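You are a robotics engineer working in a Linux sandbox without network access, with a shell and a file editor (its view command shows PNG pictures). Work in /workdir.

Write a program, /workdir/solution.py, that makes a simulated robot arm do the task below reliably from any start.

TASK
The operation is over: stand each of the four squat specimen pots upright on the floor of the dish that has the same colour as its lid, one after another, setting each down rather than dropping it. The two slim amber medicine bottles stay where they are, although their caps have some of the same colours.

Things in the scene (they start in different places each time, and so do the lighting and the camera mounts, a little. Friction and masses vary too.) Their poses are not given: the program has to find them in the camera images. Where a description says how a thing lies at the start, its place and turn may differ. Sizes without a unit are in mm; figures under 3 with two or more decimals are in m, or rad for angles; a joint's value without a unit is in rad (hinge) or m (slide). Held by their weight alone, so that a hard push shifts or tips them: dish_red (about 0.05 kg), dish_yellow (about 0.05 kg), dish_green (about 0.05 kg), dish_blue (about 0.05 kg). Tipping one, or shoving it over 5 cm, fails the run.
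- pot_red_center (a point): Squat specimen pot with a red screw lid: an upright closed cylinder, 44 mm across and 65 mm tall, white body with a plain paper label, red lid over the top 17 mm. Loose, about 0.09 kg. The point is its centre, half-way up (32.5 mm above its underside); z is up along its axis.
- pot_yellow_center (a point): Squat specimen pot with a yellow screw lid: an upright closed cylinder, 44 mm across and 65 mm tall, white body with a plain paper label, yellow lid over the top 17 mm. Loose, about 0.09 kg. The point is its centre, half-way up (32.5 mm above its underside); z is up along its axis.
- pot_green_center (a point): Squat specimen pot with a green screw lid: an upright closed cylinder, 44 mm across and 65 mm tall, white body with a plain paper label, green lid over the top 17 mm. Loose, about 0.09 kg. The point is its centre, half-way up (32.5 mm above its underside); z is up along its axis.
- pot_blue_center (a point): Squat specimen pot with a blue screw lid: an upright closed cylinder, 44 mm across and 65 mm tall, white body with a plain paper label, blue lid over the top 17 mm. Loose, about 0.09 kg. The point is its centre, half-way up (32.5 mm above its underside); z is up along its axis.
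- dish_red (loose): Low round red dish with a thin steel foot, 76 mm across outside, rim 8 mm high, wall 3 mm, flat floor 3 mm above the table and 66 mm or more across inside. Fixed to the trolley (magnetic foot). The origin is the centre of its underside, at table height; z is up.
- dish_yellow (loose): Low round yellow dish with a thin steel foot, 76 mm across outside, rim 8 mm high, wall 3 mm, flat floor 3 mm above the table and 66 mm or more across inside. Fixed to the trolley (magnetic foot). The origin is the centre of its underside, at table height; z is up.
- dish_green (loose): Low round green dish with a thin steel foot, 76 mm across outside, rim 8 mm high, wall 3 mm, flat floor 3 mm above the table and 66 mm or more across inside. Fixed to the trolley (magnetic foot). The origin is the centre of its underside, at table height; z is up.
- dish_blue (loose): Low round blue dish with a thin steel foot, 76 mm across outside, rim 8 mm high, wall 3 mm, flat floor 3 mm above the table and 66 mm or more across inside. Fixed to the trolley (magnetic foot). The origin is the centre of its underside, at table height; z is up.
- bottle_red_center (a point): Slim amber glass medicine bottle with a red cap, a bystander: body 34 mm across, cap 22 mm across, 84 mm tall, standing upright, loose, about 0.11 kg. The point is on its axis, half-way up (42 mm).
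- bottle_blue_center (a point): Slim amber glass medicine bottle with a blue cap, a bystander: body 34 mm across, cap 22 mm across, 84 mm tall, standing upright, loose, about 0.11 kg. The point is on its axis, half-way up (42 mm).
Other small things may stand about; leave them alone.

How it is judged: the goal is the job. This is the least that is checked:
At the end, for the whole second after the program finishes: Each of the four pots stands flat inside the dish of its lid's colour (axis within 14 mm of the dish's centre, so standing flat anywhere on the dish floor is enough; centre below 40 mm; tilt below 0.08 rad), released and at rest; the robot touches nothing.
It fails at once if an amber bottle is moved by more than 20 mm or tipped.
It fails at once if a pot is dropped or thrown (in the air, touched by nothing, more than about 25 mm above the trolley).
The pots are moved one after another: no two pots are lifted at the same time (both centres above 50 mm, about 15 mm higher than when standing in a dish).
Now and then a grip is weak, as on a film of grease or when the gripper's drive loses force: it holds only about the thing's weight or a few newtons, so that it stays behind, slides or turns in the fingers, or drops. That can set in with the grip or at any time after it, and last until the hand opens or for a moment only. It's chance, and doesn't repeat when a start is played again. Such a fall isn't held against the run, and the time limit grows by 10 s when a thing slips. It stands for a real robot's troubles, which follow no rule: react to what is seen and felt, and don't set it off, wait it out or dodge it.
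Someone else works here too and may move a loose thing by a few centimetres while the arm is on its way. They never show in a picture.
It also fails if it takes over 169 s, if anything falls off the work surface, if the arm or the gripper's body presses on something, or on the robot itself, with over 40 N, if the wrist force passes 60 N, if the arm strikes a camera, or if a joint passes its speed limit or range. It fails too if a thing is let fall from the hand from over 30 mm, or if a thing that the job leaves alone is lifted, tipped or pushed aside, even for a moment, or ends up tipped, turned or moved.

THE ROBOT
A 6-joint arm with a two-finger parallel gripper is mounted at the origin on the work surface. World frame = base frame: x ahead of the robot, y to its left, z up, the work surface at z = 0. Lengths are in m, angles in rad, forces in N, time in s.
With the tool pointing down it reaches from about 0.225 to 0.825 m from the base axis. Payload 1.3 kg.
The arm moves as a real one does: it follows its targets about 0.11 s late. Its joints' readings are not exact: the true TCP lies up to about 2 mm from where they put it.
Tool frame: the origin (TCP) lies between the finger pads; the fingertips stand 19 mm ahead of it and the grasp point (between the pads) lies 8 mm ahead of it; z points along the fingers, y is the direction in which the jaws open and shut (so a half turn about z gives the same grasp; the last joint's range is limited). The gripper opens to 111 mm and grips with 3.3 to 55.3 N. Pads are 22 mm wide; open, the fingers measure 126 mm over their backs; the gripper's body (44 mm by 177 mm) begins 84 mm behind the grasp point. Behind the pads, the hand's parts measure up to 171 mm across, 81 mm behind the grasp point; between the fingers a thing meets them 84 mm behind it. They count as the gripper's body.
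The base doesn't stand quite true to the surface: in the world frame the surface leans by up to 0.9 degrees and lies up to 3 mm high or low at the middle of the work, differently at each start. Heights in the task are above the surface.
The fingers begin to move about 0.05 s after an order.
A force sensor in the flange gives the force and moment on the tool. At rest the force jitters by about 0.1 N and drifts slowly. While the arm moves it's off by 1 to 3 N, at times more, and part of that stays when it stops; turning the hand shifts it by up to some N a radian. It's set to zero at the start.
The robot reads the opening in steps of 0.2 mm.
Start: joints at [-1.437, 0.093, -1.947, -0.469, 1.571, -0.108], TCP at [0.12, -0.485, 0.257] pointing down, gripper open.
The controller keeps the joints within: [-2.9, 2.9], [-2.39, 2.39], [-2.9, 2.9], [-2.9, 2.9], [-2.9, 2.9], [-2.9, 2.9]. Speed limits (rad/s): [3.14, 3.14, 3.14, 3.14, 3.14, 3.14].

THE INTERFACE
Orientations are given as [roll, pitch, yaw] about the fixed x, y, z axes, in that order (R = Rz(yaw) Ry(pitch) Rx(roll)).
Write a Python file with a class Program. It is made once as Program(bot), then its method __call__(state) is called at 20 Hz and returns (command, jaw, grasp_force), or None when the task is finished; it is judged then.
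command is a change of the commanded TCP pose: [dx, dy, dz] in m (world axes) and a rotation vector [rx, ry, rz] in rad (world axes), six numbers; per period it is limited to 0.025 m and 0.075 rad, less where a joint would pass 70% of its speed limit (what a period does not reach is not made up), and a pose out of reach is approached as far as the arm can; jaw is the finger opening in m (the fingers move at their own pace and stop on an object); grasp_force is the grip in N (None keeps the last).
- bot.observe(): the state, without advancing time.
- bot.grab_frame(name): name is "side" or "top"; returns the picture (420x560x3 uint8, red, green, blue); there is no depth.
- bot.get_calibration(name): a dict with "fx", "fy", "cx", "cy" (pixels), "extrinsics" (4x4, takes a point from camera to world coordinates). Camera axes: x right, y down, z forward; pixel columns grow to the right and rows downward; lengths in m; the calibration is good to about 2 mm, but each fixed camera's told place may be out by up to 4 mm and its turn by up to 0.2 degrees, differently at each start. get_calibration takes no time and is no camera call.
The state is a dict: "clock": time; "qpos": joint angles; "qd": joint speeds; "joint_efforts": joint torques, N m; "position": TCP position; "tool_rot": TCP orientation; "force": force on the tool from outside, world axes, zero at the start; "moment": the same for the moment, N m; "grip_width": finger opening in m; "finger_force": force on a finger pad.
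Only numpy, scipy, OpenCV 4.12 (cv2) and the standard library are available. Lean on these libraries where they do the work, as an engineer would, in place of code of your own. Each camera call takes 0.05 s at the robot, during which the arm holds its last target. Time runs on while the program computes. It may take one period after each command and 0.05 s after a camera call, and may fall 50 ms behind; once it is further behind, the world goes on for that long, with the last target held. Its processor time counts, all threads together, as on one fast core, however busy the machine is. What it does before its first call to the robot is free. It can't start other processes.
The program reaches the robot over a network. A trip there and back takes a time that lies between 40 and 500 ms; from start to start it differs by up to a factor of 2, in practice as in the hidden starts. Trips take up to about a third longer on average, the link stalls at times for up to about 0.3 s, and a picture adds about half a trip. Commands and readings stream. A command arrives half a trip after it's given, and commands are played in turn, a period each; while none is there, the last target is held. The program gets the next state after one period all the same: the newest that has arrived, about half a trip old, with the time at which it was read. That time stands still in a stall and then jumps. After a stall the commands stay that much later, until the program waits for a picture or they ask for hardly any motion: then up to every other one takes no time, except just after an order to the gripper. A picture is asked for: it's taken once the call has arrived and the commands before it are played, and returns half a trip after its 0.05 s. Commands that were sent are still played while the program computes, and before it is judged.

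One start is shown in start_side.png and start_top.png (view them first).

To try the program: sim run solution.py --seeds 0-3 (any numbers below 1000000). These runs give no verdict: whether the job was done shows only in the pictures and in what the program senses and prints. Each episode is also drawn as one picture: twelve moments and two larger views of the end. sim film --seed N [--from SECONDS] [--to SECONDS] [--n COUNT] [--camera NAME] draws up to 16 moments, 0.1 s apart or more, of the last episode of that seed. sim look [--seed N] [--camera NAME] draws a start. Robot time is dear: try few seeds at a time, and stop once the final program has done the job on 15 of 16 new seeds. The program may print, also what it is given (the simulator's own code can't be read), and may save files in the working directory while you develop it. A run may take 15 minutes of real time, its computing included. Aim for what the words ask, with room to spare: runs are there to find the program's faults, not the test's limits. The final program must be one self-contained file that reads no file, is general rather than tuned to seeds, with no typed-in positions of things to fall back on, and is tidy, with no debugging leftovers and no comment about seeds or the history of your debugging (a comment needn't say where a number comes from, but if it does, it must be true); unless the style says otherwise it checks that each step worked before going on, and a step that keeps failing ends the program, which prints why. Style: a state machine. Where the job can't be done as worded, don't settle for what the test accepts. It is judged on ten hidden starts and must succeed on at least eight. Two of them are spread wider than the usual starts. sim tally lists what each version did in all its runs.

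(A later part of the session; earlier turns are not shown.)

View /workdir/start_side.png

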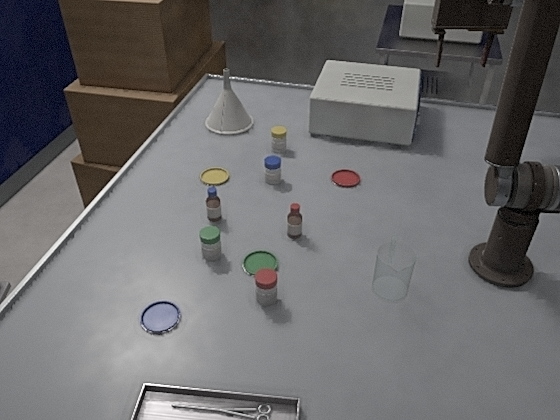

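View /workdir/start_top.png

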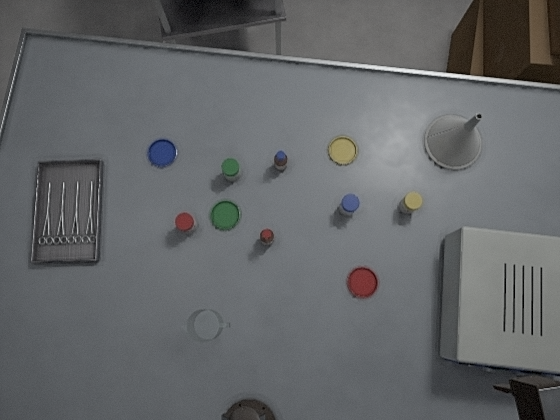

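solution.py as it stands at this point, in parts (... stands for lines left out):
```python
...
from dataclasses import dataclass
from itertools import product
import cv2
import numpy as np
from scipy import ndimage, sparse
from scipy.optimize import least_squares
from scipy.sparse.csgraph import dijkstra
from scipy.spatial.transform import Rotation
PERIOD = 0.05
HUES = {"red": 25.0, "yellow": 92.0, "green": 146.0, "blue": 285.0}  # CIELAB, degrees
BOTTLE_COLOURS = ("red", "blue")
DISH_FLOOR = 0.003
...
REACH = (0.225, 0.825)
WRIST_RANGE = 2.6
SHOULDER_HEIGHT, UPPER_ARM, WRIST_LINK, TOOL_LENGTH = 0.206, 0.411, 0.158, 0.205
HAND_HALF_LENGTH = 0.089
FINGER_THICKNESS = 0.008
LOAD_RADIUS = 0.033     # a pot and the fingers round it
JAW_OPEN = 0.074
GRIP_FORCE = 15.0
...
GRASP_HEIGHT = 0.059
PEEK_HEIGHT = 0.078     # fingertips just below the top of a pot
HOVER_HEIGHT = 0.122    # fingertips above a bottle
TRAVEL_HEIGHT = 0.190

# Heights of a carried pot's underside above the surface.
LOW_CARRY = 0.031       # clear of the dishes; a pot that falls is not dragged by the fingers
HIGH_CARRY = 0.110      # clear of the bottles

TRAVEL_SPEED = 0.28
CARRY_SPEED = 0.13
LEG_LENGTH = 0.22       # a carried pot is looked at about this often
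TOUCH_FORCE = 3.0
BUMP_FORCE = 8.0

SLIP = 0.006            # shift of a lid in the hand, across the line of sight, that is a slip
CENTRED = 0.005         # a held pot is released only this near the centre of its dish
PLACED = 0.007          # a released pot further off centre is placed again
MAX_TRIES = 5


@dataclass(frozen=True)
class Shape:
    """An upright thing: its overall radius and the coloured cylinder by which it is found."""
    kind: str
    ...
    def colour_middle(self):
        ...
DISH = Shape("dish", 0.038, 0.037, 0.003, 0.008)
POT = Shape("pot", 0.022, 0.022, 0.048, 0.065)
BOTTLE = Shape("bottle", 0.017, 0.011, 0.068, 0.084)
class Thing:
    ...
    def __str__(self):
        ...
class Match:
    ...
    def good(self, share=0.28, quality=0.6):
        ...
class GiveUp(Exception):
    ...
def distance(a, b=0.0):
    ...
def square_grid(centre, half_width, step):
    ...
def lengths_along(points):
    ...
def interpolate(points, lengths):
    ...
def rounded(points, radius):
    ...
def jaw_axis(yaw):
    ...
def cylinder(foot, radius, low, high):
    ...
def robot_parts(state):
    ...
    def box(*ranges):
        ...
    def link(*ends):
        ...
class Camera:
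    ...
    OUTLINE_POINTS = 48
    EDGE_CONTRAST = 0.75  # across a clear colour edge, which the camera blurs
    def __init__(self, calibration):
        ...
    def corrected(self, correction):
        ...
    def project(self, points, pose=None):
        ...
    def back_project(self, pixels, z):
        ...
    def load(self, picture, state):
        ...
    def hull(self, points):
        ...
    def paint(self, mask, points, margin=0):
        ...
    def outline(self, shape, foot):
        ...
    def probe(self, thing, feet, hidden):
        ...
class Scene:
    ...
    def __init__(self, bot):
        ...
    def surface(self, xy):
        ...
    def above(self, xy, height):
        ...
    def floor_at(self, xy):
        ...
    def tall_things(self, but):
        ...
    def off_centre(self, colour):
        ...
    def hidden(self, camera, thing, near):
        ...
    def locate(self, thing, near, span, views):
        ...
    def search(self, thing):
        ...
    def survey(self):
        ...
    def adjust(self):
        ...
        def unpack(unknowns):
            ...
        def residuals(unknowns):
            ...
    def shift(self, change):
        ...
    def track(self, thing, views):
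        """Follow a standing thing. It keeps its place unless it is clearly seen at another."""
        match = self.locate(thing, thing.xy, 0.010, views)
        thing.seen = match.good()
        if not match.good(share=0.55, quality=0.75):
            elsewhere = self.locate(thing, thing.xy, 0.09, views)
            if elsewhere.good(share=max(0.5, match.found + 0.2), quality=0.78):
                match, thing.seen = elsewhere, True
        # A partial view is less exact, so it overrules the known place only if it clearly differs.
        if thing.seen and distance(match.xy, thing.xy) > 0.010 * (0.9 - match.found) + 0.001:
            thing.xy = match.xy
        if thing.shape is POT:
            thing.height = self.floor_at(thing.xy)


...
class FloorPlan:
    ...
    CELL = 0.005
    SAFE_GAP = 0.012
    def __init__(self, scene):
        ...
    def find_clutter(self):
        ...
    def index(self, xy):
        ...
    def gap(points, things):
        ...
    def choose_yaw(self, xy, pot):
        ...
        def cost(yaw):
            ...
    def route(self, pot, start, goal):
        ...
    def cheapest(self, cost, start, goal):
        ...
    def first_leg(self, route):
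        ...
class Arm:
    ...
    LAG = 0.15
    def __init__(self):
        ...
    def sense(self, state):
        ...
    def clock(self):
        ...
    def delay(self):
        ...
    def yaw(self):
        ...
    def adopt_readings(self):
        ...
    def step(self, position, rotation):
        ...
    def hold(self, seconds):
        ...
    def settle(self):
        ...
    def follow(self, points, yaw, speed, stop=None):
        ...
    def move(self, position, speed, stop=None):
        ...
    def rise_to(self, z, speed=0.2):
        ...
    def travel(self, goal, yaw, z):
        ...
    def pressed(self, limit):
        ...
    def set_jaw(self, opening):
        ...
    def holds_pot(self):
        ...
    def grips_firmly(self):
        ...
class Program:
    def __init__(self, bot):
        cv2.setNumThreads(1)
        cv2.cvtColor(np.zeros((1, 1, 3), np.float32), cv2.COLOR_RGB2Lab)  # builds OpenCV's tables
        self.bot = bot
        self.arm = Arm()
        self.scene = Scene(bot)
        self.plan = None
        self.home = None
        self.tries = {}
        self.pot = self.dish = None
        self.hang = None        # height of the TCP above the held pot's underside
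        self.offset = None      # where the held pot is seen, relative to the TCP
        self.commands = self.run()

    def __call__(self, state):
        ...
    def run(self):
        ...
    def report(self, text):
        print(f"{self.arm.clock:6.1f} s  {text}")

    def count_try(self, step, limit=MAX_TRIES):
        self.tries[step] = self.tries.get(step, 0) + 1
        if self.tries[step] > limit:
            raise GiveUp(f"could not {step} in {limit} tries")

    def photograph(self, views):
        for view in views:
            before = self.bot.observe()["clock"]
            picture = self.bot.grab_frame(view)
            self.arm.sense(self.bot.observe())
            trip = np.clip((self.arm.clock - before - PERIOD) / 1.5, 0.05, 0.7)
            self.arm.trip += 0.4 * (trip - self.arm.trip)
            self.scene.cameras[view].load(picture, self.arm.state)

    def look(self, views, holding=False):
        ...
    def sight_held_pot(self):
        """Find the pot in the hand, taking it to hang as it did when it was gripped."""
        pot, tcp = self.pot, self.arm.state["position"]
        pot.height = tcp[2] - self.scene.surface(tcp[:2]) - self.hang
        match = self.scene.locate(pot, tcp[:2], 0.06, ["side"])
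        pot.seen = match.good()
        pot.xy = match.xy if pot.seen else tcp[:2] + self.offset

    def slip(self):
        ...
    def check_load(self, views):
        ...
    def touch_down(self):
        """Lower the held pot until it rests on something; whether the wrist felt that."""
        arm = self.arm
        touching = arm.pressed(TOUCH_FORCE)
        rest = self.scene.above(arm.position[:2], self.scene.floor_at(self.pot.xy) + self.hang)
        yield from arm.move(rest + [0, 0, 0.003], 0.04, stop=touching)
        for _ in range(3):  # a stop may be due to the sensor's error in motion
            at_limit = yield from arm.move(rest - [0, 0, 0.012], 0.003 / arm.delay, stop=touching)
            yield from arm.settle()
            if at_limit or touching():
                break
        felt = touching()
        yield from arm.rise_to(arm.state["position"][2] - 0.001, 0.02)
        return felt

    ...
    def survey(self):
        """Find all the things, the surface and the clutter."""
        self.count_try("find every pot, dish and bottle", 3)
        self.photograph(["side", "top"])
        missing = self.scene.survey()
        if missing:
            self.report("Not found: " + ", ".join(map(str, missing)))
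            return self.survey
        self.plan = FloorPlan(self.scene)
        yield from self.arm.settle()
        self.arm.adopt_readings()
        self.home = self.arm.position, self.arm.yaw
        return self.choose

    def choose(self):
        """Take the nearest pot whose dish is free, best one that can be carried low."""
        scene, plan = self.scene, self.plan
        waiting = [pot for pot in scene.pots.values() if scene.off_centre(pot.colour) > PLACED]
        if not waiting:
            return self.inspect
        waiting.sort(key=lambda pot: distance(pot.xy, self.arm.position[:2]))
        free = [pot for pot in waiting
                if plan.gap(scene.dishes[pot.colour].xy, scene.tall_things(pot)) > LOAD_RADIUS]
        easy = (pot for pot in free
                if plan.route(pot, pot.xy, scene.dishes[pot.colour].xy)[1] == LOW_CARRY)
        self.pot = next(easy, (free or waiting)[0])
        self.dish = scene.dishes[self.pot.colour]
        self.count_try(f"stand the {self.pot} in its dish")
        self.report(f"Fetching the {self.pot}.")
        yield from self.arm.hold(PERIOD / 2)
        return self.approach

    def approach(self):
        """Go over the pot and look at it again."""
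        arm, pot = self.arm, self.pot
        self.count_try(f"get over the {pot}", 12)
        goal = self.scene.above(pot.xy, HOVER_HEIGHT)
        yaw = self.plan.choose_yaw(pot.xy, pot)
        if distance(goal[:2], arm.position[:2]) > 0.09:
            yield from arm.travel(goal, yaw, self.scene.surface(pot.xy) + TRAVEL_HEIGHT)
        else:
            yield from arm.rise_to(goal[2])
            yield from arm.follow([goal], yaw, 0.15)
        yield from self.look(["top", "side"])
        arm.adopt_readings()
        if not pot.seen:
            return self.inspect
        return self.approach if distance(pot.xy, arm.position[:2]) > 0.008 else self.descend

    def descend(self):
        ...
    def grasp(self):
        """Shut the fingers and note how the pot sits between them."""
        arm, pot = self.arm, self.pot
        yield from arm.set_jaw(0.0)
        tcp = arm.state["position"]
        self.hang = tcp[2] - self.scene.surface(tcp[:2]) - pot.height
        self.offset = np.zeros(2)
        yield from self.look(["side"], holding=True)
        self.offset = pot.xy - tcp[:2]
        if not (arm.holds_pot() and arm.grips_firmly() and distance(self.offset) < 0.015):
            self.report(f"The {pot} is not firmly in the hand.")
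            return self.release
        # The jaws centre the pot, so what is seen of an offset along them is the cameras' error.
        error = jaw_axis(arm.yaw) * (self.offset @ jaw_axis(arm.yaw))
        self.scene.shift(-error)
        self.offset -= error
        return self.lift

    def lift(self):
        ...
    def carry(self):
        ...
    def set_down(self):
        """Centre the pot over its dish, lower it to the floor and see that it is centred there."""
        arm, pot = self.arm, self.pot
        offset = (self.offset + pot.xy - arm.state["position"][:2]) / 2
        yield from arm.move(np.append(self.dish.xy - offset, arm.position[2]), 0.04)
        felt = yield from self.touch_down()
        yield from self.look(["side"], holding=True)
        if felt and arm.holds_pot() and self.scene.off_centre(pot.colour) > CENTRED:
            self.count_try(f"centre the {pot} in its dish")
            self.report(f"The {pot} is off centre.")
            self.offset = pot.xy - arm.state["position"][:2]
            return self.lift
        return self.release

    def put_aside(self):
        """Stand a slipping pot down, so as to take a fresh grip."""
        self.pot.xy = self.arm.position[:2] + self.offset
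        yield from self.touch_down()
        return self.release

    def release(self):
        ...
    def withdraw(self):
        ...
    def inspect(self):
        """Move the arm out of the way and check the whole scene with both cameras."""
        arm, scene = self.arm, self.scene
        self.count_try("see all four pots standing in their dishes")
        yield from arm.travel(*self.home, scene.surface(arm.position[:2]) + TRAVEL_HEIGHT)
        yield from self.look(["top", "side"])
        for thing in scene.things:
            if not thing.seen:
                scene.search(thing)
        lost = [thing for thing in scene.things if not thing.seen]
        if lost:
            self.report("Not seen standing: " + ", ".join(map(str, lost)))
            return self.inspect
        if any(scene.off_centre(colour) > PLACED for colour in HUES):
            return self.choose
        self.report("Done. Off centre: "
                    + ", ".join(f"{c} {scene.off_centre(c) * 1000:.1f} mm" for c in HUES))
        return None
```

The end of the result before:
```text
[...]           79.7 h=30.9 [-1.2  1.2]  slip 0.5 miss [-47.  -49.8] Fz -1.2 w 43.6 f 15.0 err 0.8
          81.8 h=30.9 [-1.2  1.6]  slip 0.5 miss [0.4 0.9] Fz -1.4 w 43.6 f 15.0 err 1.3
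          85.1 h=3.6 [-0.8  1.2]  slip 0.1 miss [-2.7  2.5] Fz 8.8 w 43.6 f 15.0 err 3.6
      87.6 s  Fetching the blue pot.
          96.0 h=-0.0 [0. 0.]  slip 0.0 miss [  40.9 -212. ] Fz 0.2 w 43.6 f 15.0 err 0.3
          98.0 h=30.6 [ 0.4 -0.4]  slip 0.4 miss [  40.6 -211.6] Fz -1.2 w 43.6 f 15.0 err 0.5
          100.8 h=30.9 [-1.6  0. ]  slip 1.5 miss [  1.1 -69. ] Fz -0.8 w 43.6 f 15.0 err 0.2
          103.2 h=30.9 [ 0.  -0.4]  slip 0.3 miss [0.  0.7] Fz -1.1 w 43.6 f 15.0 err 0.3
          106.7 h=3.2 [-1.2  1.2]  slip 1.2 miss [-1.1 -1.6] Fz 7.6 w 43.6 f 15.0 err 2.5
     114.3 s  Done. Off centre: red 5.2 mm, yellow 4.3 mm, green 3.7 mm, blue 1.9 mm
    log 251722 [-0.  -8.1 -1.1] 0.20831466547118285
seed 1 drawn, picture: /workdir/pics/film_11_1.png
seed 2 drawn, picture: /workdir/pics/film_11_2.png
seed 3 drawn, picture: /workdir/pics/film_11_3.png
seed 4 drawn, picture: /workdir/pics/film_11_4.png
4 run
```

```bash
cd /workdir; python3 - <<'E'
s=open('/workdir/solution.py').read()
def rep(a,b):
    global s
    assert s.count(a)==1,(s.count(a),a)
    s=s.replace(a,b)
rep("0.010 * (0.9 - match.found) + 0.001","max(0.02 * (0.85 - match.found), 0.001)")
rep('''CENTRED = 0.005         # a held pot is released only this near the centre of its dish
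PLACED = 0.007          # a released pot further off centre is placed again
''','''CENTRED = 0.006         # how near the centre of its dish a held pot must be to be released
STILL_PLACED = 0.009    # how near it must be seen afterwards
LANDED_WELL = 0.003     # for a pot that got there otherwise: one leaning on the rim looks nearer
''')
rep("CARRY_SPEED = 0.13","CARRY_SPEED = 0.15")
rep("LEG_LENGTH = 0.22","LEG_LENGTH = 0.24")
rep("        self.tries = {}\n","        self.tries = {}\n        self.placed = set()     # pots that were set down and seen centred before release\n")
rep('''    def photograph(''','''    def waiting_pots(self):
        return [pot for pot in self.scene.pots.values() if self.scene.off_centre(pot.colour)
                > (STILL_PLACED if pot in self.placed else LANDED_WELL)]

    def tcp_height(self):
        tcp = self.arm.state["position"]
        return tcp[2] - self.scene.surface(tcp[:2])

    def photograph(''')
rep("waiting = [pot for pot in scene.pots.values() if scene.off_centre(pot.colour) > PLACED]","waiting = self.waiting_pots()")
rep("if any(scene.off_centre(colour) > PLACED for colour in HUES):","if self.waiting_pots():")
rep("pot.height = tcp[2] - self.scene.surface(tcp[:2]) - self.hang","pot.height = self.tcp_height() - self.hang")
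rep('''        self.dish = scene.dishes[self.pot.colour]
''','''        self.dish = scene.dishes[self.pot.colour]
        self.placed.discard(self.pot)
''')
rep('''        arm.adopt_readings()
        if not pot.seen:''','''        if distance(arm.state["position"], arm.position) > 0.003:
            yield from arm.settle()
            arm.adopt_readings()
        if not pot.seen:''')
rep('''        tcp = arm.state["position"]
        self.hang = tcp[2] - self.scene.surface(tcp[:2]) - pot.height
''','''        self.hang = self.tcp_height() - pot.height
''')
rep('''        self.offset = pot.xy - tcp[:2]
        if not (arm.holds_pot() and arm.grips_firmly() and distance(self.offset) < 0.015):
            self.report(f"The {pot} is not firmly in the hand.")
            return self.release
''','''        self.offset = pot.xy - arm.state["position"][:2]
        if not arm.holds_pot() or distance(self.offset) > 0.015:
            self.report(f"The {pot} is not squarely in the hand.")
            return self.release
        if not arm.grips_firmly():
            self.report(f"The grip on the {pot} is weak.")
            self.count_try(f"grip the {pot} firmly")
            yield from arm.set_jaw(JAW_OPEN)
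            return self.grasp
''')
rep('''        offset = (self.offset + pot.xy - arm.state["position"][:2]) / 2
        yield from arm.move(np.append(self.dish.xy - offset, arm.position[2]), 0.04)
        felt = yield from self.touch_down()
        yield from self.look(["side"], holding=True)
        if felt and arm.holds_pot() and self.scene.off_centre(pot.colour) > CENTRED:
            self.count_try(f"centre the {pot} in its dish")
            self.report(f"The {pot} is off centre.")
            self.offset = pot.xy - arm.state["position"][:2]
            return self.lift
        return self.release
''','''        place = (arm.state["position"][:2] + self.offset + pot.xy) / 2  # as gripped and as seen
        yield from arm.move(arm.position + [*(self.dish.xy - place), 0], 0.04)
        felt = yield from self.touch_down()
        self.hang = self.tcp_height() - DISH_FLOOR
        yield from self.look(["side"], holding=True)
        if self.scene.off_centre(pot.colour) < CENTRED:
            self.placed.add(pot)
        elif felt and arm.holds_pot():
            self.count_try(f"centre the {pot} in its dish")
            self.report(f"The {pot} is off centre.")
            self.offset = pot.xy - arm.state["position"][:2]
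            return self.lift
        return self.release
''')
rep("0.003 / arm.delay","0.0022 / arm.delay")
rep('''arm.rise_to(arm.state["position"][2] - 0.001, 0.02)''','''arm.move(np.append(arm.position[:2], arm.state["position"][2]), 0.02)  # ease off''')
open('/workdir/solution.py','w').write(s)
E
sim run dev.py --seeds 5-8 | grep -v "h=[23][0-9]\.\|h=-\?0\.0" 
```

```text
seed 5: ran (106.47 s, 3.71 s of it while the program computed)
  peaks (forces smoothed over 0.04 s; joint_speed as a share of its limit): {'wrist_N': 8.15, 'joint_speed': 0.3}
  printed:
       1.3 s  Fetching the yellow pot.
              moved: ['yellow dish [-0.4  3.2]']
          17.4 h=3.0 [ 0.  -1.6]  slip 0.6 miss [-2.2  6.1] Fz 7.6 w 43.6 f 15.0 err 2.5
      17.4 s  The yellow pot is off centre.
          24.4 h=3.0 [ 0.4 -1.6]  slip 0.4 miss [-2.3  1.3] Fz 7.8 w 43.6 f 15.0 err 2.2
      26.8 s  Fetching the green pot.
          43.8 h=3.0 [-0.8  1.2]  slip 1.5 miss [-2.2 -0.6] Fz 7.5 w 43.6 f 15.0 err 2.4
      46.4 s  Fetching the red pot.
          66.6 h=3.0 [-0.4 -2.4]  slip 1.6 miss [-1.1  5.1] Fz 6.4 w 43.6 f 15.0 err 1.9
      69.1 s  Fetching the blue pot.
          90.0 h=3.0 [-0.4 -1.2]  slip 1.0 miss [-2.4  6. ] Fz 6.3 w 43.6 f 15.0 err 2.1
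      90.0 s  The blue pot is off centre.
              moved: ['blue dish [-4.  -1.2]']
          97.7 h=3.0 [-0.4 -0.8]  slip 0.3 miss [-1.9 -0.5] Fz 6.4 w 43.6 f 15.0 err 2.1
              moved: ['blue bottle [ 1.2 -5.6]']
              moved: ['blue bottle [-2.   5.6]']
     105.0 s  Done. Off centre: red 5.3 mm, yellow 4.3 mm, green 2.3 mm, blue 1.9 mm
    log 249746 [ 0.2 -3.8 13.9] 0.20771711447174349
seed 6: ran (90.21 s, 3.16 s of it while the program computed)
  peaks (forces smoothed over 0.04 s; joint_speed as a share of its limit): {'wrist_N': 10.95, 'joint_speed': 0.26}
  printed:
       1.2 s  Fetching the blue pot.
              moved: ['blue bottle [-5.6  1.2]']
              moved: ['blue bottle [ 6.  -1.2]']
              moved: ['blue bottle [-6.   1.2]']
          18.7 h=3.0 [0.4 2.4]  slip 1.2 miss [-1.8  1.6] Fz 11.0 w 43.6 f 15.0 err 2.5
      21.1 s  Fetching the yellow pot.
          38.3 h=3.0 [0. 0.]  slip 0.6 miss [-3.4  4.3] Fz 8.9 w 43.6 f 15.0 err 2.5
      40.8 s  Fetching the green pot.
              moved: ['blue bottle [ 6.4 -1.2]']
              moved: ['blue bottle [-5.6  1.6]']
          59.0 h=3.0 [-3.2  5.2]  slip 0.7 miss [-3.1  0.1] Fz 6.4 w 43.6 f 15.0 err 6.5
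      61.5 s  Fetching the red pot.
              moved: ['blue bottle [ 5.6 -1.6]']
              moved: ['blue bottle [-4.   1.2]']
          82.0 h=3.0 [-0.8 -0.8]  slip 1.2 miss [-0.6  1.7] Fz 9.0 w 43.6 f 15.0 err 2.2
              moved: ['blue bottle [ 3.2 -1.2]']
      88.7 s  Done. Off centre: red 2.9 mm, yellow 6.6 mm, green 3.1 mm, blue 3.5 mm
    log 290158 [ 0.3 -5.   2.7] 0.17934067349209723
seed 7: ran (91.37 s, 2.71 s of it while the program computed)
  peaks (forces smoothed over 0.04 s; joint_speed as a share of its limit): {'wrist_N': 9.64, 'joint_speed': 0.26}
  printed:
       1.0 s  Fetching the green pot.
          26.3 h=3.0 [-3.6  2.4]  slip 2.9 miss [-0.5 -0.2] Fz 6.4 w 43.6 f 15.0 err 2.0
      28.8 s  Fetching the blue pot.
          45.0 h=3.0 [-1.2  1.2]  slip 1.1 miss [-1.8 -0.7] Fz 7.5 w 43.6 f 15.0 err 2.5
      47.5 s  Fetching the yellow pot.
          64.2 h=3.0 [-0.4  2.4]  slip 1.3 miss [-2.2 -1.8] Fz 9.2 w 43.6 f 15.0 err 2.5
      66.8 s  Fetching the red pot.
          84.2 h=3.0 [-1.2  1.2]  slip 1.0 miss [-0.4  0.3] Fz 9.7 w 43.6 f 14.9 err 2.5
      89.8 s  Done. Off centre: red 2.0 mm, yellow 2.8 mm, green 0.5 mm, blue 2.0 mm
    log 229542 [0.5 4.  9.9] 0.1773432438395493
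seed 8: ran (95.26 s, 3.42 s of it while the program computed)
  peaks (forces smoothed over 0.04 s; joint_speed as a share of its limit): {'wrist_N': 9.32, 'joint_speed': 0.3}; upsets: ['pot_red was moved 16 mm at 13.5 s']
  printed:
       0.9 s  Fetching the green pot.
      14.9 s  The red pot has moved 16 mm.
              moved: ['red pot [ 9.2 13.2]']
          18.1 h=3.0 [ 0.4 -0.4]  slip 0.4 miss [-2.1  0.1] Fz 6.8 w 43.6 f 15.0 err 2.0
              moved: ['blue pot [ 0.8 -7.6]']
      20.4 s  Fetching the red pot.
              moved: ['blue pot [-0.8  7.6]']
          39.2 h=3.0 [ 1.2 -3.6]  slip 1.9 miss [-2.5  5. ] Fz 8.5 w 43.6 f 15.0 err 2.4
      41.7 s  Fetching the blue pot.
      47.8 s  The grip on the blue pot is weak.
          61.2 h=3.0 [-2.4  4. ]  slip 3.5 miss [-0.8 -3.7] Fz 9.4 w 43.6 f 15.0 err 1.9
      63.6 s  Fetching the yellow pot.
              moved: ['blue bottle [0.4 3.2]']
      71.1 s  The grip on the yellow pot is weak.
          88.0 h=3.0 [-0.8 -1.6]  slip 1.3 miss [-1.5  1. ] Fz 7.6 w 43.6 f 15.0 err 2.0
      93.8 s  Done. Off centre: red 5.3 mm, yellow 3.2 mm, green 2.1 mm, blue 3.8 mm
    log 277656 [ 0.4 -5.6 -0.2] 0.15696277618427112
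seed 5 drawn, picture: /workdir/pics/film_15_5.png
seed 6 drawn, picture: /workdir/pics/film_15_6.png
seed 7 drawn, picture: /workdir/pics/film_15_7.png
seed 8 drawn, picture: /workdir/pics/film_15_8.png
4 run
```

View /workdir/pics/film_15_6.png

```bash
cd /workdir; sim tally; cat > t4.py <<'E'
import pickle,sys,cv2,numpy as np
import solution as S
np.set_printoptions(precision=1,suppress=True,linewidth=200)
o=[]
for r in sys.argv[1:]:
    d=pickle.load(open('data/run_%s.pk'%r,'rb'))
    class B:
        def get_calibration(s,n): return d['cal'][n]
    sc=S.Scene(B())
    for c,v,p in d['pics'][:2]: sc.cameras[v].load(p,d['log'][0][0])
    sc.survey()
    for c in S.HUES:
        row=[]
        for _,v,p in d['pics'][-2:]:
            u=sc.cameras[v].project(sc.above(sc.dishes[c].xy,.02)).round().astype(int)
            row.append(cv2.resize(cv2.getRectSubPix(p[...,::-1].copy(),(56,56),(float(u[0]),float(u[1]))),None,fx=4,fy=4,interpolation=cv2.INTER_CUBIC))
        o.append(np.hstack(row))
cv2.imwrite('pics/z.png',np.vstack([np.hstack(o[i:i+4]) for i in range(0,len(o),4)]))
E
python3 t4.py 249746 290158 229542 277656; python3 - <<'E'
import pickle,numpy as np
np.set_printoptions(precision=1,suppress=True,linewidth=200)
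d=pickle.load(open('/workdir/data/run_290158.pk','rb'))
for st,p,r in d['log'][::2]:
    if 55<st['clock']<60: print('%.2f'%st['clock'],st['position']*1e3,p*1e3,st['force'],'%.3f %.4f %.1f'%(abs(st['qd']).max(),st['grip_width'],st['finger_force']))
E
```

View /workdir/pics/z.png

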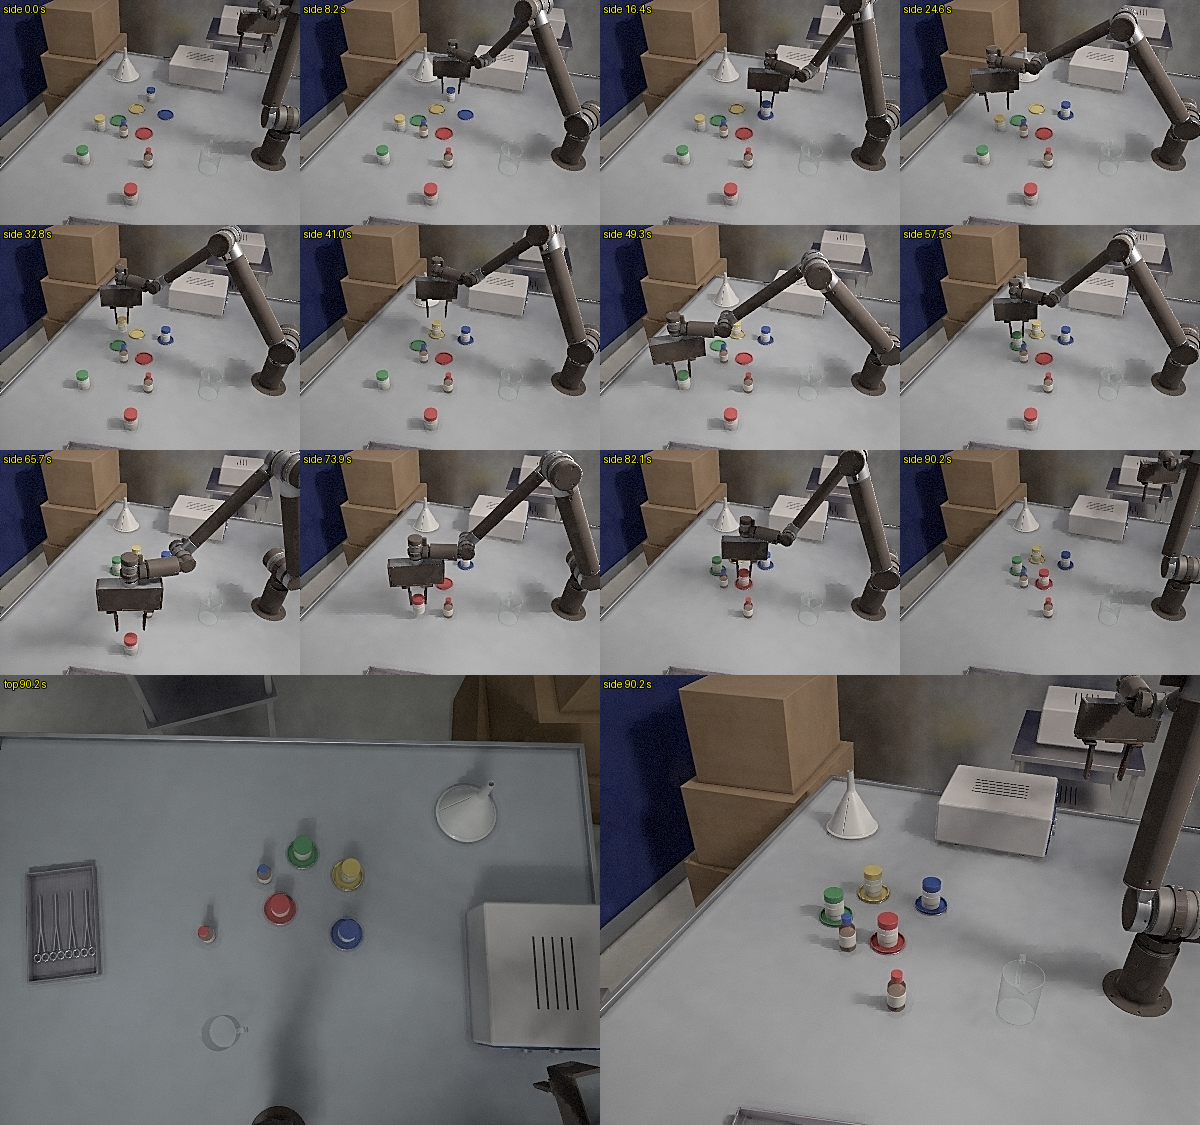

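```text
version 1, probe.py: 2 runs, on seeds 0-1; peak wrist force 2 N, highest fall 0 mm, largest shift of a thing to be left alone 0 mm
version 2, dev.py: 1 runs, on seeds 0; peak wrist force 13 N, highest fall 0 mm, largest shift of a thing to be left alone 0 mm
version 3, dev.py: 12 runs, on seeds 0-8; peak wrist force 13 N, highest fall 6 mm, largest shift of a thing to be left alone 0 mm
The program as it stands hasn't run.
55.04 [651.6 -56.8  90. ] [649.1 -47.7  89.8] [-1.  -0.1 -0.6] 0.051 0.0436 15.0
55.15 [651.5 -52.6  89.9] [649.1 -47.7  89.8] [-1.  -0.2 -0.5] 0.045 0.0436 15.0
55.25 [651.7 -50.6  89.8] [649.1 -47.7  89.8] [-0.2  0.9 -1.2] 0.236 0.0436 15.0
55.34 [651.1 -54.9  89.9] [649.1 -47.7  89.8] [-1.1 -0.5 -0.4] 0.041 0.0436 15.0
55.45 [651.2 -55.1  89.8] [649.1 -47.7  89.8] [-0.6  0.4 -0.7] 0.009 0.0436 15.0
55.52 [651.2 -55.3  89.8] [649.1 -47.7  89.8] [-0.7  0.4 -0.9] 0.007 0.0436 15.0
55.66 [651.2 -55.2  89.8] [649.1 -47.7  89.8] [-0.8  0.2 -0.8] 0.006 0.0436 15.0
56.13 [651.2 -55.1  89.8] [648.7 -46.5  89.8] [-0.9  0.3 -0.8] 0.003 0.0436 15.0
56.25 [651.2 -55.1  89.9] [647.8 -43.3  89.8] [-0.9  0.4 -0.6] 0.003 0.0436 15.0
56.36 [651.2 -55.1  89.9] [647.4 -42.1  89.8] [-0.8  0.2 -0.5] 0.002 0.0436 15.0
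56.45 [651.1 -55.1  89.8] [647.4 -42.1  88.5] [-0.6  0.3 -0.3] 0.022 0.0436 15.0
56.55 [650.  -54.7  89.5] [647.4 -42.1  85. ] [-0.9  0.3 -0.3] 0.039 0.0436 15.0
56.66 [649.4 -53.1  89.7] [647.4 -42.1  81.1] [-0.8  0.4 -0.5] 0.028 0.0436 15.0
56.76 [649.5 -50.9  89.6] [647.4 -42.1  77.3] [-0.5  0.2 -0.8] 0.041 0.0436 15.0
56.85 [650.2 -49.5  90. ] [647.4 -42.1  73.4] [-0.4  0.3 -0.6] 0.079 0.0436 15.0
56.93 [651.2 -48.6  89.8] [647.4 -42.1  69.6] [-0.4  0.4  0.5] 0.103 0.0436 15.0
57.05 [650.5 -47.5  83.6] [647.4 -42.1  66. ] [-1.1  0.2 -0.7] 0.098 0.0436 15.0
57.16 [650.1 -47.1  77.5] [647.4 -42.1  64.8] [-0.4  0.4 -0. ] 0.093 0.0436 15.0
57.24 [650.  -47.2  73.3] [647.4 -42.1  64.6] [-0.8  0.3 -0.3] 0.087 0.0436 15.0
57.33 [649.8 -47.1  69. ] [647.4 -42.1  64. ] [-0.6  0.9 -1. ] 0.078 0.0436 15.0
57.46 [649.5 -47.1  65.4] [647.4 -42.1  63.3] [-1.9  0.7  2. ] 0.039 0.0436 15.0
57.55 [650.  -47.2  65.4] [647.4 -42.1  62.6] [-0.7  0.2  0.3] 0.012 0.0436 15.0
57.66 [650.3 -47.3  65.4] [647.4 -42.1  62.3] [-1.7  0.4  2.5] 0.014 0.0436 15.0
57.72 [650.5 -47.4  65.4] [647.4 -42.1  62.3] [-1.7  0.8  3.3] 0.019 0.0436 15.0
57.86 [651.  -47.5  65.3] [647.4 -42.1  62.3] [-2.8  0.5  6.2] 0.042 0.0436 15.0
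57.93 [651.3 -47.3  65.3] [647.4 -42.1  62.3] [-2.8  0.3  6.6] 0.053 0.0436 15.0
58.02 [651.4 -47.3  65.3] [647.4 -42.1  62.3] [-2.8  0.6  6.7] 0.002 0.0436 15.0
58.15 [651.4 -47.3  65.3] [647.4 -42.1  62.8] [-2.6  0.6  7. ] 0.001 0.0436 15.0
58.25 [651.4 -47.3  65.3] [647.4 -42.1  64.2] [-2.7  0.7  6.8] 0.006 0.0436 15.0
58.35 [651.4 -47.3  65.3] [647.4 -42.1  65.2] [-2.4  0.6  6.8] 0.005 0.0436 15.0
58.45 [651.4 -47.3  65.3] [647.4 -42.1  65.3] [-2.7  0.9  6.7] 0.002 0.0436 15.0
58.56 [651.4 -47.3  65.3] [647.4 -42.1  65.3] [-2.6  0.8  6.9] 0.004 0.0436 15.0
58.63 [651.4 -47.3  65.3] [647.4 -42.1  65.3] [-2.4  0.9  6.5] 0.011 0.0436 15.0
59.13 [651.4 -47.3  65.3] [647.4 -42.1  65.3] [-1.5  0.8  6.5] 0.001 0.0436 15.0
59.23 [651.4 -47.2  65.3] [647.4 -42.1  65.3] [-1.8  0.9  6.5] 0.002 0.0436 15.0
59.34 [651.3 -47.1  65.2] [647.4 -42.1  65.3] [-0.6  0.   2.2] 0.058 0.0442 0.1
59.42 [648.4 -45.7  61.4] [647.4 -42.1  65.3] [-1.3  1.  -1.5] 0.074 0.0523 0.0
59.53 [649.2 -45.5  62.6] [647.4 -42.1  65.3] [-0.9  0.  -0.1] 0.037 0.0693 0.0
59.64 [649.1 -46.6  62.7] [647.4 -42.1  65.3] [-0.3  0.3  0.2] 0.022 0.0735 0.0
59.72 [648.4 -46.9  61.8] [647.4 -42.1  65.3] [-0.7  0.6 -0.4] 0.030 0.0739 0.0
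59.83 [648.9 -47.4  62.6] [647.4 -42.1  65.4] [-0.3  0.3  0.1] 0.010 0.0739 0.0
59.92 [648.3 -47.4  61.7] [647.4 -42.1  66.5] [-0.8  0.2 -0.3] 0.018 0.0739 0.0
```

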